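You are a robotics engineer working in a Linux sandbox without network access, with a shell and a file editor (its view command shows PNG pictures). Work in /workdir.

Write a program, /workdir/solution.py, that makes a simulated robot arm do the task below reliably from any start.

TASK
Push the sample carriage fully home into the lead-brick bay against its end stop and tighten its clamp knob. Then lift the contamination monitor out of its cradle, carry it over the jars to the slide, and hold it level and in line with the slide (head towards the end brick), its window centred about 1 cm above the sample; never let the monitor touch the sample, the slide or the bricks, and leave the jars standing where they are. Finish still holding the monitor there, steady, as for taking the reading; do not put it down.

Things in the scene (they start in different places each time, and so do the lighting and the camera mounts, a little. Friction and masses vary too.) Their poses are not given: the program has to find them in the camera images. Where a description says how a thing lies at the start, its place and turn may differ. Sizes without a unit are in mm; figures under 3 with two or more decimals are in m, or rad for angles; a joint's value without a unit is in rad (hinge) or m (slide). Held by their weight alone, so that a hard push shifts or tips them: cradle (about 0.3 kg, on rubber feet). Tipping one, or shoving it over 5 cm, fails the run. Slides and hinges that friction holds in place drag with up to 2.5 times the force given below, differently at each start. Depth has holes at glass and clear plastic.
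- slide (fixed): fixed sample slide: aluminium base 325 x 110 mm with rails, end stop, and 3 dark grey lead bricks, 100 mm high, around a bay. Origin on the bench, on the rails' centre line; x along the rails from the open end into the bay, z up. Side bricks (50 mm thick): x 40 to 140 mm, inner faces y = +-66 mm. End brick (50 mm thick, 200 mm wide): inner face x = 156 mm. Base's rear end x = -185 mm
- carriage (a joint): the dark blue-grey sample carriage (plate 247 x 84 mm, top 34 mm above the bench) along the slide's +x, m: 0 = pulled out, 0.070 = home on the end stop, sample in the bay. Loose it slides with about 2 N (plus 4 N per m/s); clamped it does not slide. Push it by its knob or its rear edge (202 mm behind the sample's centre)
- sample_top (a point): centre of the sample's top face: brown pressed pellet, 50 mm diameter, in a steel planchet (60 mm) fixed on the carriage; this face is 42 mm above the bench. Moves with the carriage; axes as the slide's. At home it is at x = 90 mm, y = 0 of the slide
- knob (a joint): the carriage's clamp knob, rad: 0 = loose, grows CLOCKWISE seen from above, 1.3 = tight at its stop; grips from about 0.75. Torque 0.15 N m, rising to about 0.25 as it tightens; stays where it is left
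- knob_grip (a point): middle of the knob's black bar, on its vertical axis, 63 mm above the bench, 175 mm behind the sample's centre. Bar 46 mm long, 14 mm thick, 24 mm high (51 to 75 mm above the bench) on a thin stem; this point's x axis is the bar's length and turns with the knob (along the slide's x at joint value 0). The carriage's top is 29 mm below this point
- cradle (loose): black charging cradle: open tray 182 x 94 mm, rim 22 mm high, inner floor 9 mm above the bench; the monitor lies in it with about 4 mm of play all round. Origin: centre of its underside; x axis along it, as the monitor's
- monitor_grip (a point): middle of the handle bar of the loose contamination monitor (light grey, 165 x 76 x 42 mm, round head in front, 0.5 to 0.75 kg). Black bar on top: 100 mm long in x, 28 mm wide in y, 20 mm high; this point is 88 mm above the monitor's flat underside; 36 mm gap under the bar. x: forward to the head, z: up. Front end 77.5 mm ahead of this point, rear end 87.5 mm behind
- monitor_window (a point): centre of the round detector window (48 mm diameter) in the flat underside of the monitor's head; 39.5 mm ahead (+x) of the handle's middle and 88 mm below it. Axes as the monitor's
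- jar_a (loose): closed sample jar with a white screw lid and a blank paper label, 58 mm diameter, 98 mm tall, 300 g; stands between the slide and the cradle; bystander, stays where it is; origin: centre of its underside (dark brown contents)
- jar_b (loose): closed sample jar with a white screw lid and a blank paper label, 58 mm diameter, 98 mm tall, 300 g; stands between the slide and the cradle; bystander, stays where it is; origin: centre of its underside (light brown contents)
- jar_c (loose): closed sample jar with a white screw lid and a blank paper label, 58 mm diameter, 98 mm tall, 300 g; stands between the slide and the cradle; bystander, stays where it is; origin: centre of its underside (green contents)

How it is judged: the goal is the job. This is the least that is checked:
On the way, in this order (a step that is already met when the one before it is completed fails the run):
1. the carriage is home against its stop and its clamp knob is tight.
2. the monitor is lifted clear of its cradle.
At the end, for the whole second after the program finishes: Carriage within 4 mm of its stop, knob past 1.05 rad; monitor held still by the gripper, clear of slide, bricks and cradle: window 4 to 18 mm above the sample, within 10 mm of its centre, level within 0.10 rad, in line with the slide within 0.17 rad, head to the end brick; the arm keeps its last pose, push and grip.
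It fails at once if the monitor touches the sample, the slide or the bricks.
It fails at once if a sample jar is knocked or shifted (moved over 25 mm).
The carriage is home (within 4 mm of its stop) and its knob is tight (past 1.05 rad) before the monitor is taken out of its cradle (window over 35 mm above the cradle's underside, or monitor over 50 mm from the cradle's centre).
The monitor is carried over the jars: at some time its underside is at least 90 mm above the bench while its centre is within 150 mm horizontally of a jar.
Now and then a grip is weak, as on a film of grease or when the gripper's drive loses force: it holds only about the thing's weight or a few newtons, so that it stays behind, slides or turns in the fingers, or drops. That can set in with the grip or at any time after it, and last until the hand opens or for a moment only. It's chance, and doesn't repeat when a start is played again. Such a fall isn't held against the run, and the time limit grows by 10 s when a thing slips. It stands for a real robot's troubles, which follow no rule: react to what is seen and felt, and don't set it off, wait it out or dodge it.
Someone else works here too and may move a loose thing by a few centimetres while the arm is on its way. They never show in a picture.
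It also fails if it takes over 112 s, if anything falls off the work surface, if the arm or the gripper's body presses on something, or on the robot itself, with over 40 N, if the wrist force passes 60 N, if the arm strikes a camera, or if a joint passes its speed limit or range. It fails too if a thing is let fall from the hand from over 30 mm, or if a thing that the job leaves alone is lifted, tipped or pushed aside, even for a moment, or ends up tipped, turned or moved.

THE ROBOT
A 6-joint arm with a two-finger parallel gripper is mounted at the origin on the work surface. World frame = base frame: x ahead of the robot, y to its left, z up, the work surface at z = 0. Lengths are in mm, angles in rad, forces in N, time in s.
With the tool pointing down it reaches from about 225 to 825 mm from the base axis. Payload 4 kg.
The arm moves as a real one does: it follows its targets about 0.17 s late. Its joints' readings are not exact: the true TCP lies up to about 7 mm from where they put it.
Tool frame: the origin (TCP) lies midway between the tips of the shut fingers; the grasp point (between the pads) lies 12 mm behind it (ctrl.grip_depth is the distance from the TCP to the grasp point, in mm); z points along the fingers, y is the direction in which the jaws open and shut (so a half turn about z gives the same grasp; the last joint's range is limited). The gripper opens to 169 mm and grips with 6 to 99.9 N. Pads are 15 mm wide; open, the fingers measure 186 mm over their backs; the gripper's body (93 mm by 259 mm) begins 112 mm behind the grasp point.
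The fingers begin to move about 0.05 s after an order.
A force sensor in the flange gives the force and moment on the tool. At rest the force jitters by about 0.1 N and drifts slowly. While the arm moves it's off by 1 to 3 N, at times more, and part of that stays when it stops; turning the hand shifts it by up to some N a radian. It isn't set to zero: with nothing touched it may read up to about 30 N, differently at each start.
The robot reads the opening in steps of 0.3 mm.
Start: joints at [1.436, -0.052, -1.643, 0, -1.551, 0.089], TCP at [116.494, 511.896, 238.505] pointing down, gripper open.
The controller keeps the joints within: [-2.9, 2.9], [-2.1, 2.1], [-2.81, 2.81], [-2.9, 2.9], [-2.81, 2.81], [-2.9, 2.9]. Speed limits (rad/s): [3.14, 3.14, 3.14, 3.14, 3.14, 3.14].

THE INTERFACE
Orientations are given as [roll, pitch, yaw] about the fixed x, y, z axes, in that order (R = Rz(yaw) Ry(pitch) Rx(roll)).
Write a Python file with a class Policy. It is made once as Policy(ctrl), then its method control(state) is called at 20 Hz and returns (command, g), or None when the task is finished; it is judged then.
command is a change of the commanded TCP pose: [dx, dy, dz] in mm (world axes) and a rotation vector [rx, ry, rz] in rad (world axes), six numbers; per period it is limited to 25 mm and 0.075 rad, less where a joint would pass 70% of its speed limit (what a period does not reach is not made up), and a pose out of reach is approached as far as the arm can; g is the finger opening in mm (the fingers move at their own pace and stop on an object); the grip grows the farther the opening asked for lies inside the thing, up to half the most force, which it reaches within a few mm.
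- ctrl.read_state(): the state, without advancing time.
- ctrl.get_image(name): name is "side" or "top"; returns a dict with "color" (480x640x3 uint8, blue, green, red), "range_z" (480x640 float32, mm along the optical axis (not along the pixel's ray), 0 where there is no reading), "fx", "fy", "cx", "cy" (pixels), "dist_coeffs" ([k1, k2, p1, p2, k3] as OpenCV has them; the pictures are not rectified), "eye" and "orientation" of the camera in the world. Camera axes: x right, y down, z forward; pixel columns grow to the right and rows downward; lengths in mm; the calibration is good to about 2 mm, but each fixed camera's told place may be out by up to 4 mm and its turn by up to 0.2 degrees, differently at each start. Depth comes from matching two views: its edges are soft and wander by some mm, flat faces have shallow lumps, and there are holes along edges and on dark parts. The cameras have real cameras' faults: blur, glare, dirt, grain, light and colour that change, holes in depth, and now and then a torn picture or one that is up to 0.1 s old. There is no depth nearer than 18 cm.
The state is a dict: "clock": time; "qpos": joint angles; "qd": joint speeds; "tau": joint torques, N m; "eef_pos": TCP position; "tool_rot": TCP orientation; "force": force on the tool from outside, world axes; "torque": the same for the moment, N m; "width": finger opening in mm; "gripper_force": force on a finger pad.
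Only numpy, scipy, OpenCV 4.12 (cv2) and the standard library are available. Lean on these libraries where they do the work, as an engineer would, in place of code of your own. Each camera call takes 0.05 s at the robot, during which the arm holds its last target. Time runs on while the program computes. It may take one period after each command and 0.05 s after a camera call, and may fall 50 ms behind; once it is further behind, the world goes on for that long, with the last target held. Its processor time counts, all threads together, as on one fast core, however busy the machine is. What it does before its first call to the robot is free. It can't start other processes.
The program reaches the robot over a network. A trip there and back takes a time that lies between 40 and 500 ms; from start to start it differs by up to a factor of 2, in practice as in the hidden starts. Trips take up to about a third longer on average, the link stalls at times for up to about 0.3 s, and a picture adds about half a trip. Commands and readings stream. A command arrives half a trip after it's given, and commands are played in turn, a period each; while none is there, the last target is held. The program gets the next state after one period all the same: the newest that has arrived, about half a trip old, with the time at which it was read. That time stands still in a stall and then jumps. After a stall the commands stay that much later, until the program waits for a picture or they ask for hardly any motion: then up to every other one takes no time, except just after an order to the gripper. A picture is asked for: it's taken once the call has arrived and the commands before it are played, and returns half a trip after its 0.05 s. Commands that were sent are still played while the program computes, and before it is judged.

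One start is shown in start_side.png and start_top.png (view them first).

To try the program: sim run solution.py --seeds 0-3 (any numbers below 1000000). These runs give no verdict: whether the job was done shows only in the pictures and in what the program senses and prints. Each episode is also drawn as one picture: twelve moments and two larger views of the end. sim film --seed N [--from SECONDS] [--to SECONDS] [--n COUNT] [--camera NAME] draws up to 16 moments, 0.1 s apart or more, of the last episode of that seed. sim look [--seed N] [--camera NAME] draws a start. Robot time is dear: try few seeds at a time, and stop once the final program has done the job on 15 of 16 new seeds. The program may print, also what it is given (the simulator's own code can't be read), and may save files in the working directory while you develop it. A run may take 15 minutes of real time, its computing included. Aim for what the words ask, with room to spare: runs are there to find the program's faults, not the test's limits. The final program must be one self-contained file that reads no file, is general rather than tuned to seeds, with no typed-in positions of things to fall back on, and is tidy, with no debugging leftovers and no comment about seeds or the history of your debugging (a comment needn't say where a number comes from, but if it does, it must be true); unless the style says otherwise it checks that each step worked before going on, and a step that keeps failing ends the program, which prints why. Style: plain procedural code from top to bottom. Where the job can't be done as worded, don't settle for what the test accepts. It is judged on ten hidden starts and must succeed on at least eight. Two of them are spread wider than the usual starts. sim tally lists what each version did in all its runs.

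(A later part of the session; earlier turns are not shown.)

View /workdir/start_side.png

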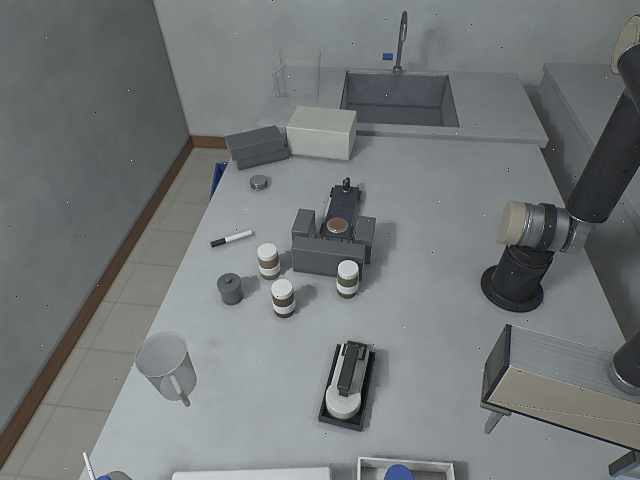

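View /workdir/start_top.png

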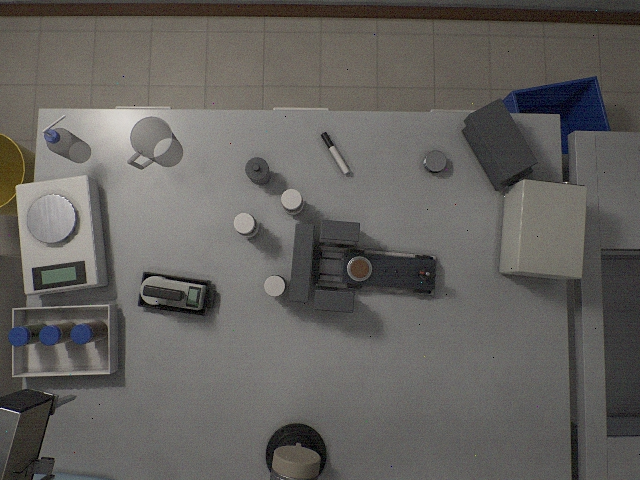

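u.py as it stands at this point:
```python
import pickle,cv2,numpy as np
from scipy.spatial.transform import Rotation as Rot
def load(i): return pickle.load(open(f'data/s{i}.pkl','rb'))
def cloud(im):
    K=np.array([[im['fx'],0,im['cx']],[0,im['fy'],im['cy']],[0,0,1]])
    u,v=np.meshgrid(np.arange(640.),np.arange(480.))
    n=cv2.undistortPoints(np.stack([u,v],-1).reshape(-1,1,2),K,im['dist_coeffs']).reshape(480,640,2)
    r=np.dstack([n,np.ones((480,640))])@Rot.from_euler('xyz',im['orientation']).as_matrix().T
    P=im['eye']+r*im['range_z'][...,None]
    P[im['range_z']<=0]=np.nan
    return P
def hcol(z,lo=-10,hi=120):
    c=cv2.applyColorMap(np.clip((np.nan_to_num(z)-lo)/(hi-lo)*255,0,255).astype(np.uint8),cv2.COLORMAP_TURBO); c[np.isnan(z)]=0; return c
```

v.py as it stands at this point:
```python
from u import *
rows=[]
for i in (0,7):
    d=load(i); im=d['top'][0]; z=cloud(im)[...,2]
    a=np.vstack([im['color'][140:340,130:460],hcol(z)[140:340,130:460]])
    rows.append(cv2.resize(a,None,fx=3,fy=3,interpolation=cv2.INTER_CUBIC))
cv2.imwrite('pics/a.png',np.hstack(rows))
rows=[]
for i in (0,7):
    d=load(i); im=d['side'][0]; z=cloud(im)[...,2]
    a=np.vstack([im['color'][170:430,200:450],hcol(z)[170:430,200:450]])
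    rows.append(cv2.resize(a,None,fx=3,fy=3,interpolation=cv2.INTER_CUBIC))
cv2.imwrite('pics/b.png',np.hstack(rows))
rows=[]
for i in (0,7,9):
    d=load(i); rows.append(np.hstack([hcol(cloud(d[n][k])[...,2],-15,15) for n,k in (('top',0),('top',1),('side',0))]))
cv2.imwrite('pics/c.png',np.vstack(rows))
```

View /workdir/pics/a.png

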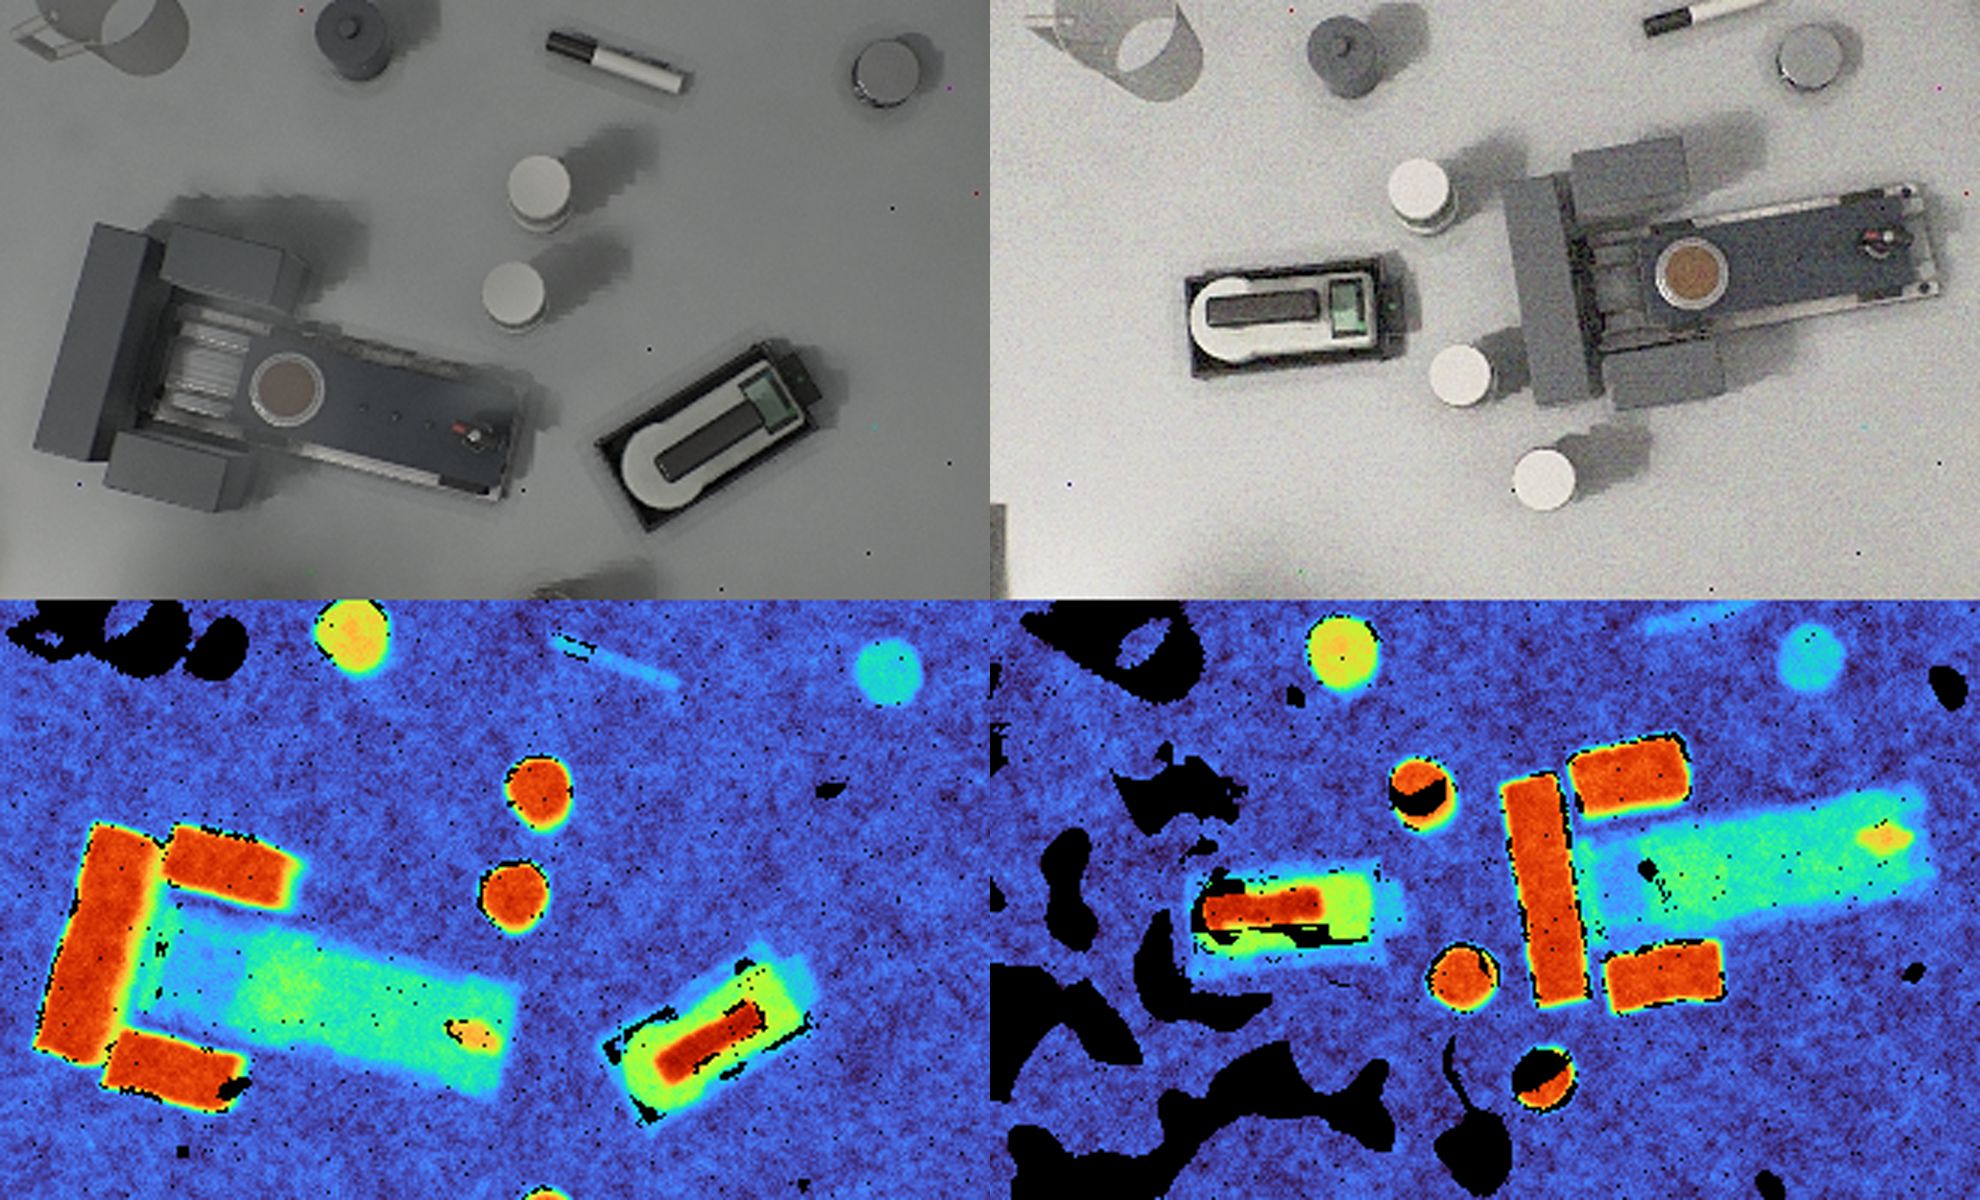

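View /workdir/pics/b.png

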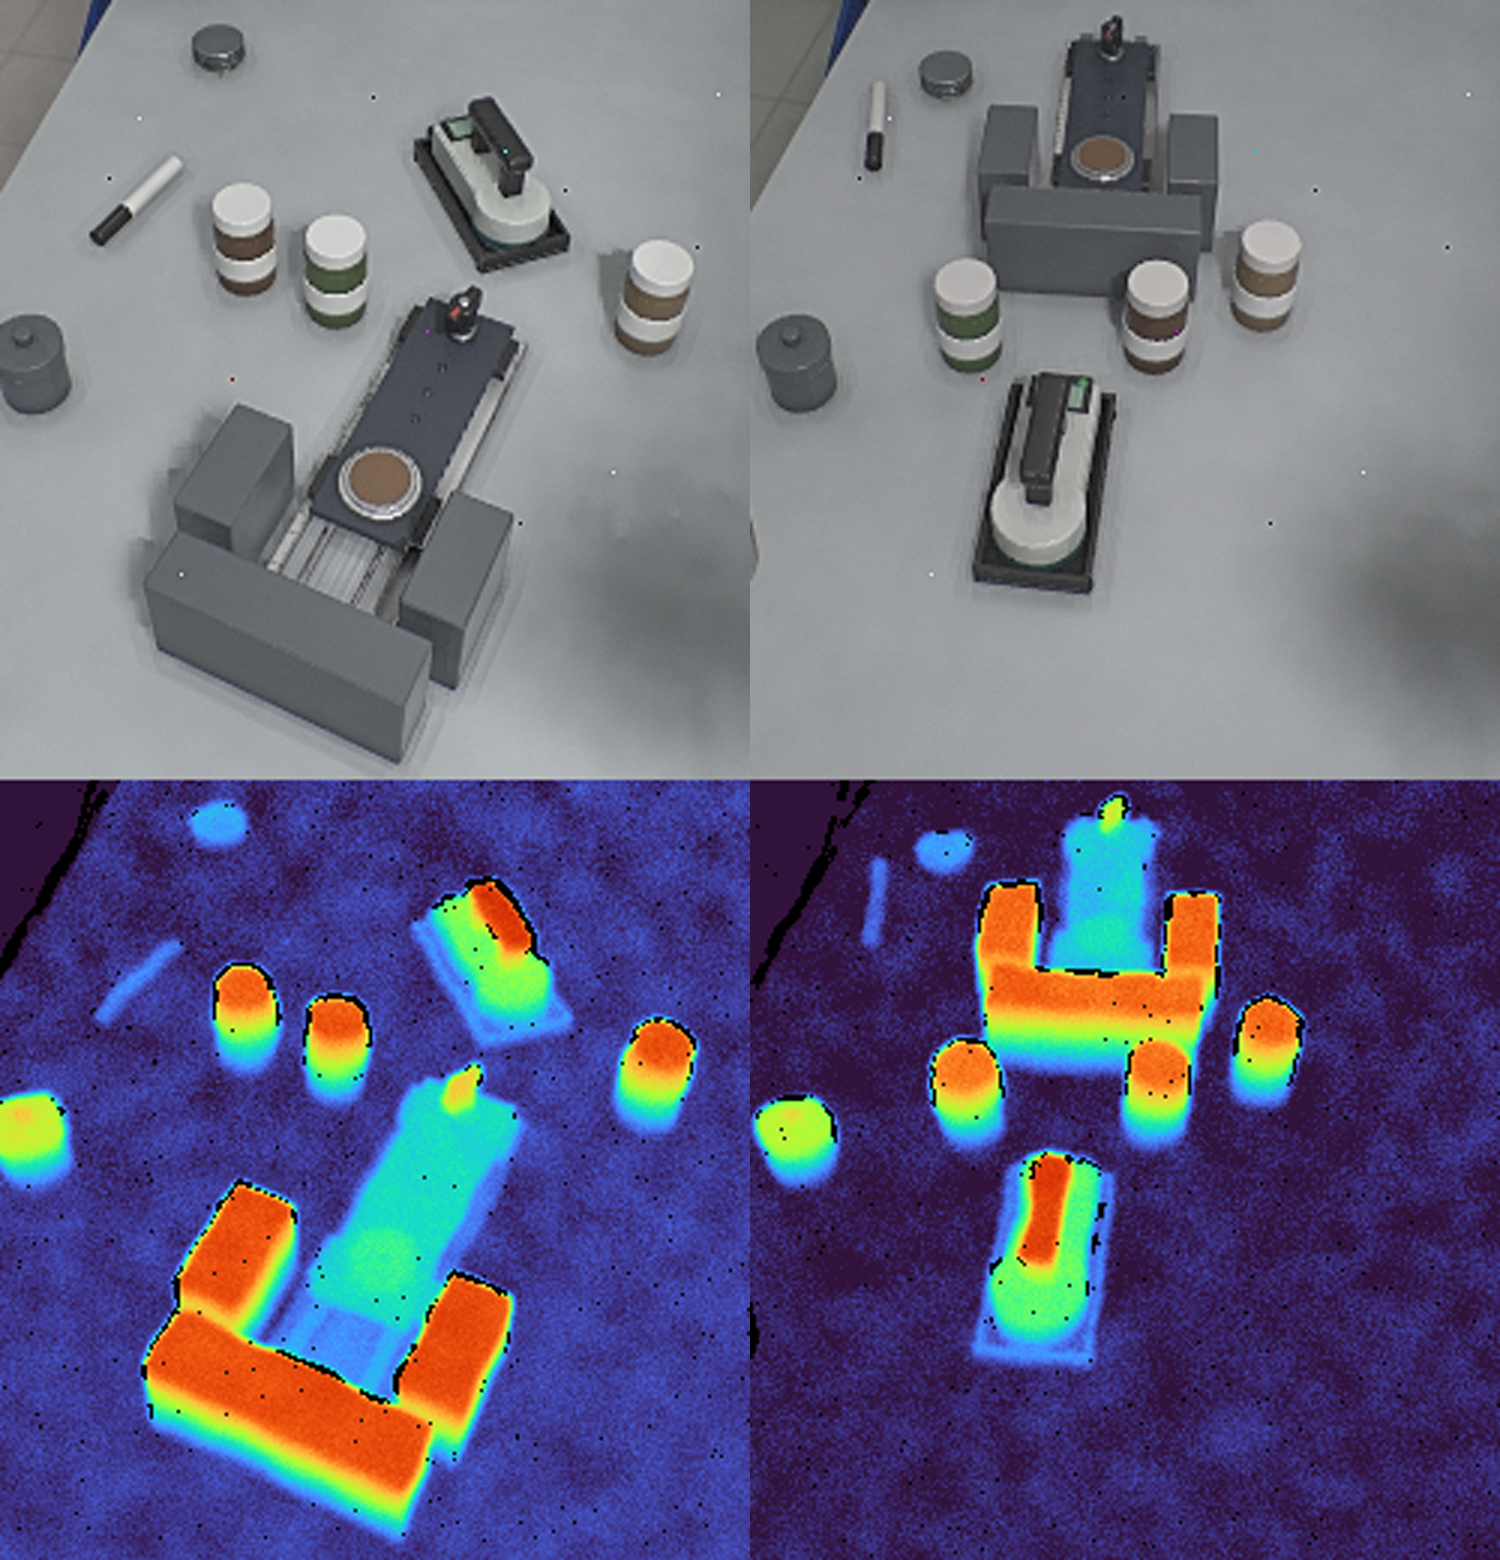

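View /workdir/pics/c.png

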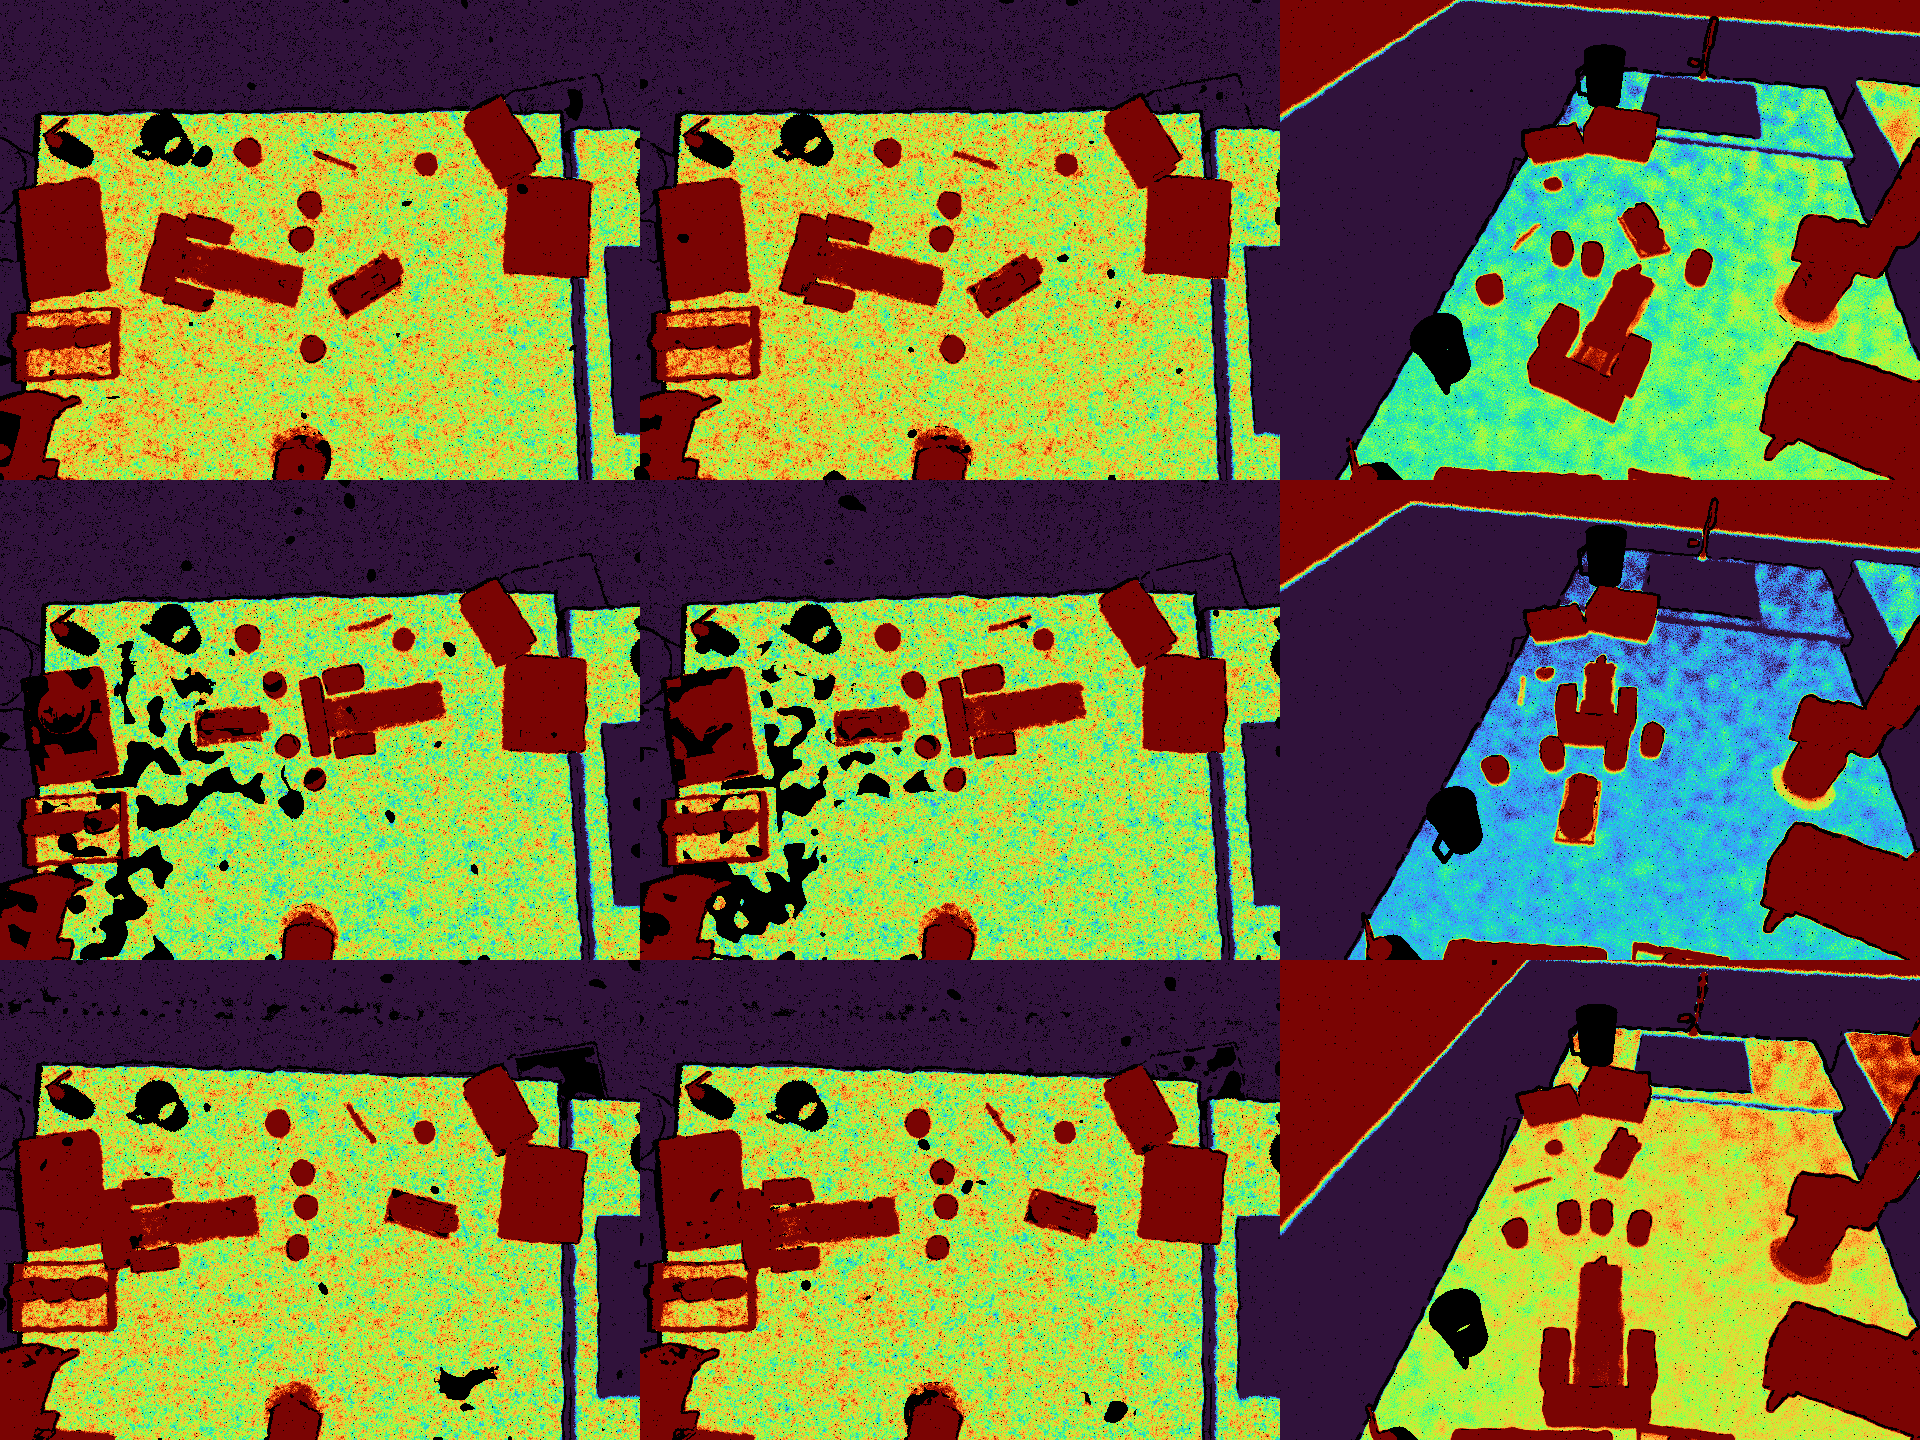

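```bash
cd /workdir; cat > v.py <<'E'
from u import *
for i in range(12):
    d=load(i); print(i,d['st']['qpos'].round(4),d['st']['eef_pos'].round(1),end=' ')
    for n in ('top','side'):
        P=cloud(d[n][0]).reshape(-1,3); P=P[(abs(P[:,2])<20)&(P[:,0]>150)&(P[:,0]<850)&(abs(P[:,1])<500)]
        for t in (20,8,6):
            A=np.c_[P[:,0]-500,P[:,1],np.ones(len(P))]; c=np.linalg.lstsq(A,P[:,2],rcond=None)[0]; r=P[:,2]-A@c; P=P[abs(r)<t]
        print(n,(c*[1000,1000,1]).round(1),r.std().round(1),end=' ')
    print()
E
python3 v.py
cat > per.py <<'E'
import cv2, numpy as np
from scipy.optimize import least_squares
from scipy.spatial.transform import Rotation

CELL = 5.0
AREA = np.array([[100.0, -650.0], [900.0, 650.0]])

def box(x0,x1,y0,y1,z0,z1): return ("box", np.array([x0+x1,y0+y1,z0+z1])/2, np.array([x1-x0,y1-y0,z1-z0])/2)
def disc(x,y,r,z0,z1): return ("disc", np.array([x,y,(z0+z1)/2]), np.array([r,(z1-z0)/2]))
BRICKS=[box(40,140,66,116,0,100),box(40,140,-116,-66,0,100),box(156,206,-100,100,0,100)]
SLIDE=BRICKS+[box(-180,60,-42,42,0,34)]
MONITOR=[box(-87.5,39.5,-33,33,0,42),disc(39.5,0,38,0,42),box(-50,50,-14,14,78,98)]

def distance(model,p):
    out=[]
    for kind,c,h in model:
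        q=p-c
        if kind=="disc": q=np.column_stack([np.hypot(q[:,0],q[:,1]),q[:,2]])
        q=np.abs(q)-h
        out.append(np.linalg.norm(np.maximum(q,0),axis=1)+np.minimum(q.max(axis=1),0))
    return np.min(out,axis=0)

def points(im):
    K=np.array([[im['fx'],0,im['cx']],[0,im['fy'],im['cy']],[0,0,1]])
    v,u=np.nonzero(im['range_z']>0)
    n=cv2.undistortPoints(np.c_[u,v].astype(np.float32)[:,None],K,im['dist_coeffs'])[:,0]
    r=np.c_[n,np.ones(len(n))]@Rotation.from_euler('xyz',im['orientation']).as_matrix().T
    r*=im['range_z'][v,u,None]
    P=im['eye']+r
    keep=np.all((P[:,:2]>AREA[0])&(P[:,:2]<AREA[1]),axis=1)&(P[:,2]>-30)
    P=P[keep]
    B=P[::10]; c=np.zeros(3)
    for t in (20,10,6):
        A=np.c_[B[:,:2],np.ones(len(B))]; m=abs(B[:,2]-A@c)<t
        c=np.linalg.lstsq(A[m],B[m,2],rcond=None)[0]
    dz=P[:,:2]@c[:2]+c[2]
    return im['eye']+(P-im['eye'])*(im['eye'][2]/(im['eye'][2]-dz))[:,None]

def classes(z):
    return np.dstack([z<18,(z>=25)&(z<70),(z>=80)&(z<120)]).astype(np.float32)
def search(P,model,reach,lift):
    shape=((AREA[1]-AREA[0])/CELL).astype(int)+1
    z=np.full(shape,-np.inf); i=np.round((P[:,:2]-AREA[0])/CELL).astype(int)
    np.maximum.at(z,(i[:,0],i[:,1]),P[:,2]); z[np.isinf(z)]=np.nan
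    seen=classes(z)
    n=int(reach/CELL)
    g=np.arange(-n,n+1)*CELL; X,Y=np.meshgrid(g,g,indexing='ij')
    top=np.full(X.shape,np.nan); near=np.zeros(X.shape,bool)
    for part in model:
        d=distance([part],np.c_[X.ravel(),Y.ravel(),np.full(X.size,part[1][2])]).reshape(X.shape)
        top[d<=0]=np.fmax(top[d<=0],part[1][2]+part[2][-1]+lift); near|=(d>12)&(d<30)
    allp=np.min([distance([part],np.c_[X.ravel(),Y.ravel(),np.full(X.size,part[1][2])]).reshape(X.shape) for part in model],axis=0)
    top[(allp>15)&(allp<30)]=0
    T=classes(top); T/=3*T.sum(axis=(0,1))
    seen=cv2.copyMakeBorder(seen,n,n,n,n,cv2.BORDER_CONSTANT)
    best=(-1,)
    for deg in range(0,360,8):
        t=cv2.warpAffine(T,cv2.getRotationMatrix2D((n,n),deg,1),(2*n+1,2*n+1))
        _,s,_,loc=cv2.minMaxLoc(cv2.matchTemplate(seen,t,cv2.TM_CCORR))
        if s>best[0]: best=(s,AREA[0]+CELL*np.array(loc[::-1]),np.radians(deg))
    return best[0],np.array([*best[1],lift,0,0,best[2]])
def local(pose,P): return (P-pose[:3])@Rotation.from_euler('xyz',pose[3:]).as_matrix()
def fit(P,model,pose,free,zmin):
    pose=pose.copy()
    P=P[(np.linalg.norm(P[:,:2]-pose[:2],axis=1)<260)&(P[:,2]>zmin)]
    for gate in (15,7):
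        Q=P[np.abs(distance(model,local(pose,P)))<gate]
        Q=Q[::len(Q)//2500+1]
        def res(v):
            pose[free]=v; return distance(model,local(pose,Q))
        r=least_squares(res,pose[free],loss='soft_l1',f_scale=2,x_scale=np.array([1,1,1,.01,.01,.01])[free],ftol=1e-4,max_nfev=20)
        pose[free]=r.x
    return pose,len(Q),np.median(abs(r.fun))
E
cat > t.py <<'E'
from u import *; from per import *; import time
np.set_printoptions(precision=3,suppress=True,linewidth=200)
acc={}
for i in range(12):
    d=load(i); t=time.process_time(); P={n:[points(im) for im in d[n]] for n in ('top','side')}; t1=time.process_time()
    s1,sl=search(P['top'][0],SLIDE,240,0); s2,mo=search(P['top'][0],MONITOR,125,9)
    t2=time.process_time()
    print(i,round(s1,2),round(s2,2),(t1-t)/8,t2-t1)
    for n in P:
        a=np.array([fit(p,BRICKS,sl,[0,1,2,5],45)[0] for p in P[n]]); b=np.array([fit(p,MONITOR,mo,[0,1,2,3,4,5],26)[0] for p in P[n]])
        print('  ',n[:3],a.mean(0)[[0,1,2,5]],a.std(0)[[0,1,5]].round(3),b.mean(0),b.std(0))
        for k,ps in (('s',a),('m',b)):
            for p in P[n]:
                L=local(ps.mean(0),p); acc.setdefault((k,n),[]).append(L[np.abs(L).max(1)<240])
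    print(time.process_time()-t2)
pickle.dump(acc,open('data/acc.pkl','wb'))
E
python3 t.py
```

```text
0 [ 1.4354 -0.0525 -1.6453  0.0035 -1.5492  0.0887] [115.3 511.8 237.2] top [0.4 1.4 2.5] 3.3 side [-2.8  1.8 -3.2] 2.2 
1 [ 1.4354 -0.0525 -1.6453  0.0035 -1.5492  0.0887] [115.3 511.8 237.2] top [-0.4  3.6  0.4] 3.4 side [-1.6 -0.8 -1.5] 2.3 
2 [ 1.4354 -0.0525 -1.6453  0.0035 -1.5492  0.0887] [115.3 511.8 237.2] top [-0.3 -2.   1.2] 3.4 side [ 0.1 -3.7  1.5] 2.2 
3 [ 1.4354 -0.0525 -1.6453  0.0035 -1.5492  0.0887] [115.3 511.8 237.2] top [ 0. -0.  1.] 3.4 side [-1.2  2.3 -2. ] 2.2 
4 [ 1.4354 -0.0525 -1.6453  0.0035 -1.5492  0.0887] [115.3 511.8 237.2] top [ 0.3  0.4 -5.2] 3.3 side [0.9 1.8 0.7] 2.2 
5 [ 1.4354 -0.0525 -1.6453  0.0035 -1.5492  0.0888] [115.3 511.8 237.2] top [3.7 0.4 1.9] 3.4 side [ 2.6  1.7 -3.5] 2.3 
6 [ 1.4354 -0.0525 -1.6453  0.0035 -1.5492  0.0887] [115.3 511.8 237.2] top [ 2.3 -1.2  1.8] 3.3 side [-0.  -0.3 -1.4] 2.2 
7 [ 1.4354 -0.0525 -1.6453  0.0035 -1.5492  0.0887] [115.3 511.8 237.2] top [ 1.6 -0.2  0.7] 3.4 side [-1.2  2.5 -7.9] 2.2 
8 [ 1.4354 -0.0525 -1.6453  0.0035 -1.5492  0.0888] [115.3 511.8 237.2] top [ 1.8 -3.2 -1.1] 3.4 side [ 3.  -1.2  1.6] 2.2 
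9 [ 1.4354 -0.0525 -1.6453  0.0035 -1.5492  0.0888] [115.3 511.8 237.2] top [-0.6  0.9  1.7] 3.4 side [-0.7 -1.4  2.3] 2.3 
10 [ 1.4354 -0.0525 -1.6453  0.0035 -1.5492  0.0888] [115.3 511.8 237.2] top [-1.4 -0.5  2.4] 3.5 side [-0.1  0.8  2.5] 2.3 
11 [ 1.4354 -0.0525 -1.6453  0.0035 -1.5492  0.0887] [115.3 511.8 237.2] top [-0.2  2.4 -2.4] 3.4 side [-1.8  2.7 -4.6] 2.3 
0 0.83 0.9 0.141295835125 0.8564091769999997
   top [496.754 181.465  -0.376   1.332] [0.544 0.461 0.004] [ 452.272 -170.396    9.955   -0.01     0.02     2.119] [0.454 0.231 0.204 0.039 0.012 0.009]
   sid [488.808 180.51   -0.374   1.321] [0.116 0.079 0.   ] [ 447.006 -168.054    9.862   -0.004    0.005    2.121] [0.7   0.56  0.514 0.004 0.004 0.008]
1.030609991
1 0.86 0.89 0.14757273462500003 0.8490997339999993
   top [ 583.558 -228.282   -0.53     1.787] [0.194 0.237 0.002] [520.796 367.353   9.074  -0.012   0.042   1.276] [0.312 0.933 0.347 0.012 0.013 0.009]
   sid [ 582.974 -234.441   -0.854    1.795] [0.624 0.444 0.004] [523.057 360.569   9.204   0.022   0.008   1.27 ] [0.331 0.263 0.118 0.006 0.003 0.004]
1.2233157610000003
2 0.85 0.88 0.16352317075 0.8763845220000004
   top [ 439.373 -191.594   -0.368    1.617] [0.551 0.233 0.004] [394.682 347.636   9.538  -0.028   0.026   1.344] [0.275 0.829 0.394 0.008 0.01  0.007]
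   sid [ 437.761 -190.815    0.09     1.605] [0.338 0.313 0.004] [392.802 348.383   9.628   0.008   0.002   1.36 ] [0.177 0.293 0.158 0.005 0.003 0.001]
1.2333537250000006
3 0.82 0.89 0.16732836100000004 0.8151231990000003
   top [611.558 164.925  -1.061   1.355] [0.818 0.55  0.008] [ 641.176 -186.042    9.801    0.017    0.025    1.342] [0.541 0.33  0.388 0.009 0.011 0.009]
   sid [612.475 166.911  -0.519   1.363] [0.27  0.15  0.001] [ 645.381 -181.13     8.591    0.04     0.01     1.319] [0.347 0.209 0.33  0.011 0.007 0.005]
0.9970728290000004
4 0.83 0.89 0.15077121475 0.886509242999999
   top [ 567.071 -313.191    0.079    1.464] [0.515 0.156 0.002] [550.586 299.118   9.792  -0.024   0.033   0.87 ] [0.27  0.61  0.407 0.007 0.008 0.011]
   sid [ 566.612 -311.384   -0.945    1.45 ] [0.606 0.174 0.003] [549.831 296.395   9.791   0.012   0.017   0.879] [0.484 0.247 0.158 0.004 0.007 0.007]
1.200792925
5 0.84 0.87 0.17339973350000015 0.8716686210000013
   top [486.246 193.382  -0.372   1.388] [0.188 0.254 0.003] [ 548.814 -330.38     9.873    0.006    0.025    0.675] [0.53  0.472 0.239 0.01  0.008 0.003]
   sid [485.539 195.73   -0.581   1.367] [0.271 0.257 0.   ] [ 550.349 -323.817    9.47    -0.008    0.017    0.698] [0.435 0.923 0.243 0.014 0.011 0.008]
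0.9639402739999987
6 0.87 0.9 0.14641173612500014 0.8557851479999989
   top [ 596.061 -291.901   -0.77     1.435] [0.533 0.232 0.005] [427.825 306.576   9.202   0.04    0.03    2.039] [0.865 0.23  0.377 0.013 0.003 0.001]
   sid [ 598.188 -289.037   -0.132    1.437] [0.893 0.259 0.007] [430.895 308.972   9.239  -0.013   0.008   2.023] [0.169 0.42  0.136 0.004 0.004 0.002]
1.4441525209999995
7 0.86 0.83 0.14801327750000004 0.8162029359999998
   top [ 613.755 -212.556   -0.735    1.701] [0.874 0.31  0.006] [579.22  215.094   9.285   0.022   0.042   1.609] [0.383 0.449 0.475 0.011 0.009 0.006]
   sid [ 610.582 -204.238   -1.195    1.708] [0.185 0.242 0.006] [572.959 218.719   9.256   0.012   0.      1.63 ] [0.258 0.44  0.139 0.005 0.005 0.005]
1.1758647069999988
8 0.8 0.92 0.16211515975000035 0.8785985279999977
   top [636.548 182.383  -1.079   1.514] [0.324 0.379 0.002] [ 508.651 -203.569    9.902   -0.012    0.021    1.4  ] [0.379 0.466 0.106 0.028 0.008 0.01 ]
   sid [637.522 184.286  -0.136   1.503] [0.217 0.211 0.002] [ 508.934 -200.605    8.88     0.024   -0.007    1.377] [0.768 0.601 0.178 0.01  0.014 0.007]
1.0075260260000007
9 0.85 0.89 0.14695493037500018 0.892311265
   top [507.451 299.106  -0.406   1.717] [0.415 0.314 0.002] [ 549.295 -333.041   10.24    -0.004    0.036    1.298] [0.635 0.739 0.216 0.014 0.007 0.003]
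   sid [505.017 294.856   0.006   1.714] [0.166 0.092 0.002] [ 545.819 -336.302   10.186    0.016    0.005    1.304] [0.599 0.648 0.353 0.012 0.007 0.017]
1.0175583529999983
10 0.82 0.88 0.13910243700000002 0.8719644820000028
   top [530.275 168.285  -0.602   1.315] [0.73  0.231 0.004] [ 540.894 -291.979    9.197   -0.016    0.027    0.808] [0.317 0.851 0.446 0.011 0.007 0.006]
   sid [539.262 166.655   0.022   1.335] [0.193 0.146 0.   ] [ 548.701 -292.73     8.869   -0.015    0.041    0.806] [0.564 0.613 0.197 0.007 0.008 0.01 ]
0.8012996579999978
11 0.84 0.91 0.1504831517500005 0.8765046629999986
   top [590.777 168.219  -0.622   1.391] [0.365 0.31  0.002] [ 508.693 -271.852   10.703   -0.014    0.017    1.854] [0.21  0.102 0.265 0.027 0.006 0.005]
   sid [586.547 172.312  -0.033   1.391] [0.332 0.105 0.002] [ 508.157 -264.106    9.121   -0.034    0.009    1.832] [0.597 1.478 0.398 0.02  0.002 0.009]
0.9090820209999961
```

```bash
cd /workdir; cat > v.py <<'E'
from u import *
acc=pickle.load(open('data/acc.pkl','rb'))
def view(L,a,b,ra,rb,s):
    H=np.histogram2d(L[:,b],L[:,a],bins=[np.arange(*rb),np.arange(*ra)])[0][::-1]
    im=cv2.applyColorMap((255*np.sqrt(H/np.percentile(H,99.7)).clip(0,1)).astype(np.uint8),cv2.COLORMAP_INFERNO)
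    im=cv2.resize(im,None,fx=s,fy=s,interpolation=0)
    for x in range(ra[0],ra[1]):
        if x%20==0: cv2.line(im,((x-ra[0])*s,0),((x-ra[0])*s,im.shape[0]),(90,90,90),1); cv2.putText(im,str(x),((x-ra[0])*s,10),0,.35,(255,255,255))
    for y in range(rb[0],rb[1]):
        if y%20==0: cv2.line(im,(0,(rb[1]-1-y)*s),(im.shape[1],(rb[1]-1-y)*s),(90,90,90),1); cv2.putText(im,str(y),(0,(rb[1]-1-y)*s),0,.35,(255,255,255))
    return im
cols=[]
for n in ('top','side'):
    L=np.vstack(acc['m',n]); 
    cols.append(np.vstack([view(L[abs(L[:,1])<10],0,2,(-125,110),(-15,110),4),view(L[(L[:,2]>22)&(L[:,2]<38)],0,1,(-125,110),(-55,55),4),view(L[(L[:,2]>80)],0,1,(-125,110),(-30,30),4)]))
cv2.imwrite('pics/a.png',np.hstack(cols))
cols=[]
for n in ('top','side'):
    L=np.vstack(acc['s',n]); 
    cols.append(np.vstack([view(L[abs(L[:,1])<10],0,2,(-210,230),(-15,110),2),view(L[(L[:,2]>52)&(L[:,2]<90)],0,1,(-210,230),(-130,130),2),view(L[(L[:,2]>25)&(L[:,2]<45)],0,1,(-210,230),(-130,130),2)]))
cv2.imwrite('pics/b.png',np.hstack(cols))
# knob closeups
from per import *
t=[]
for i in range(12):
    d=load(i); P=points(d['top'][0]); sl=fit(P,BRICKS,search(P,SLIDE,240,0)[1],[0,1,2,5],45)[0]; im=d['top'][0]
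    g=np.arange(-50,50,.5); X,Y=np.meshgrid(g-150,-g); W=np.c_[X.ravel(),Y.ravel(),np.full(X.size,75)]@Rot.from_euler('xyz',sl[3:]).as_matrix().T+sl[:3]
    C=(W-im['eye'])@Rot.from_euler('xyz',im['orientation']).as_matrix()
    K=np.array([[im['fx'],0,im['cx']],[0,im['fy'],im['cy']],[0,0,1]])
    uv=cv2.projectPoints(C,np.zeros(3),np.zeros(3),K,im['dist_coeffs'])[0].reshape(200,200,2).astype(np.float32)
    c=cv2.remap(np.mean([x['color'] for x in d['top']],0).astype(np.float32),uv,None,cv2.INTER_CUBIC); c=(c/np.percentile(c,99)*255).clip(0,255).astype(np.uint8)
    z=cv2.remap(cloud(im)[...,2].astype(np.float32),uv,None,cv2.INTER_NEAREST)
    t.append(np.vstack([c,hcol(z,20,80)]))
cv2.imwrite('pics/c.png',np.vstack([np.hstack(t[:6]),np.hstack(t[6:])]))
E
python3 v.py
```

View /workdir/pics/a.png

View /workdir/pics/b.png

View /workdir/pics/c.png

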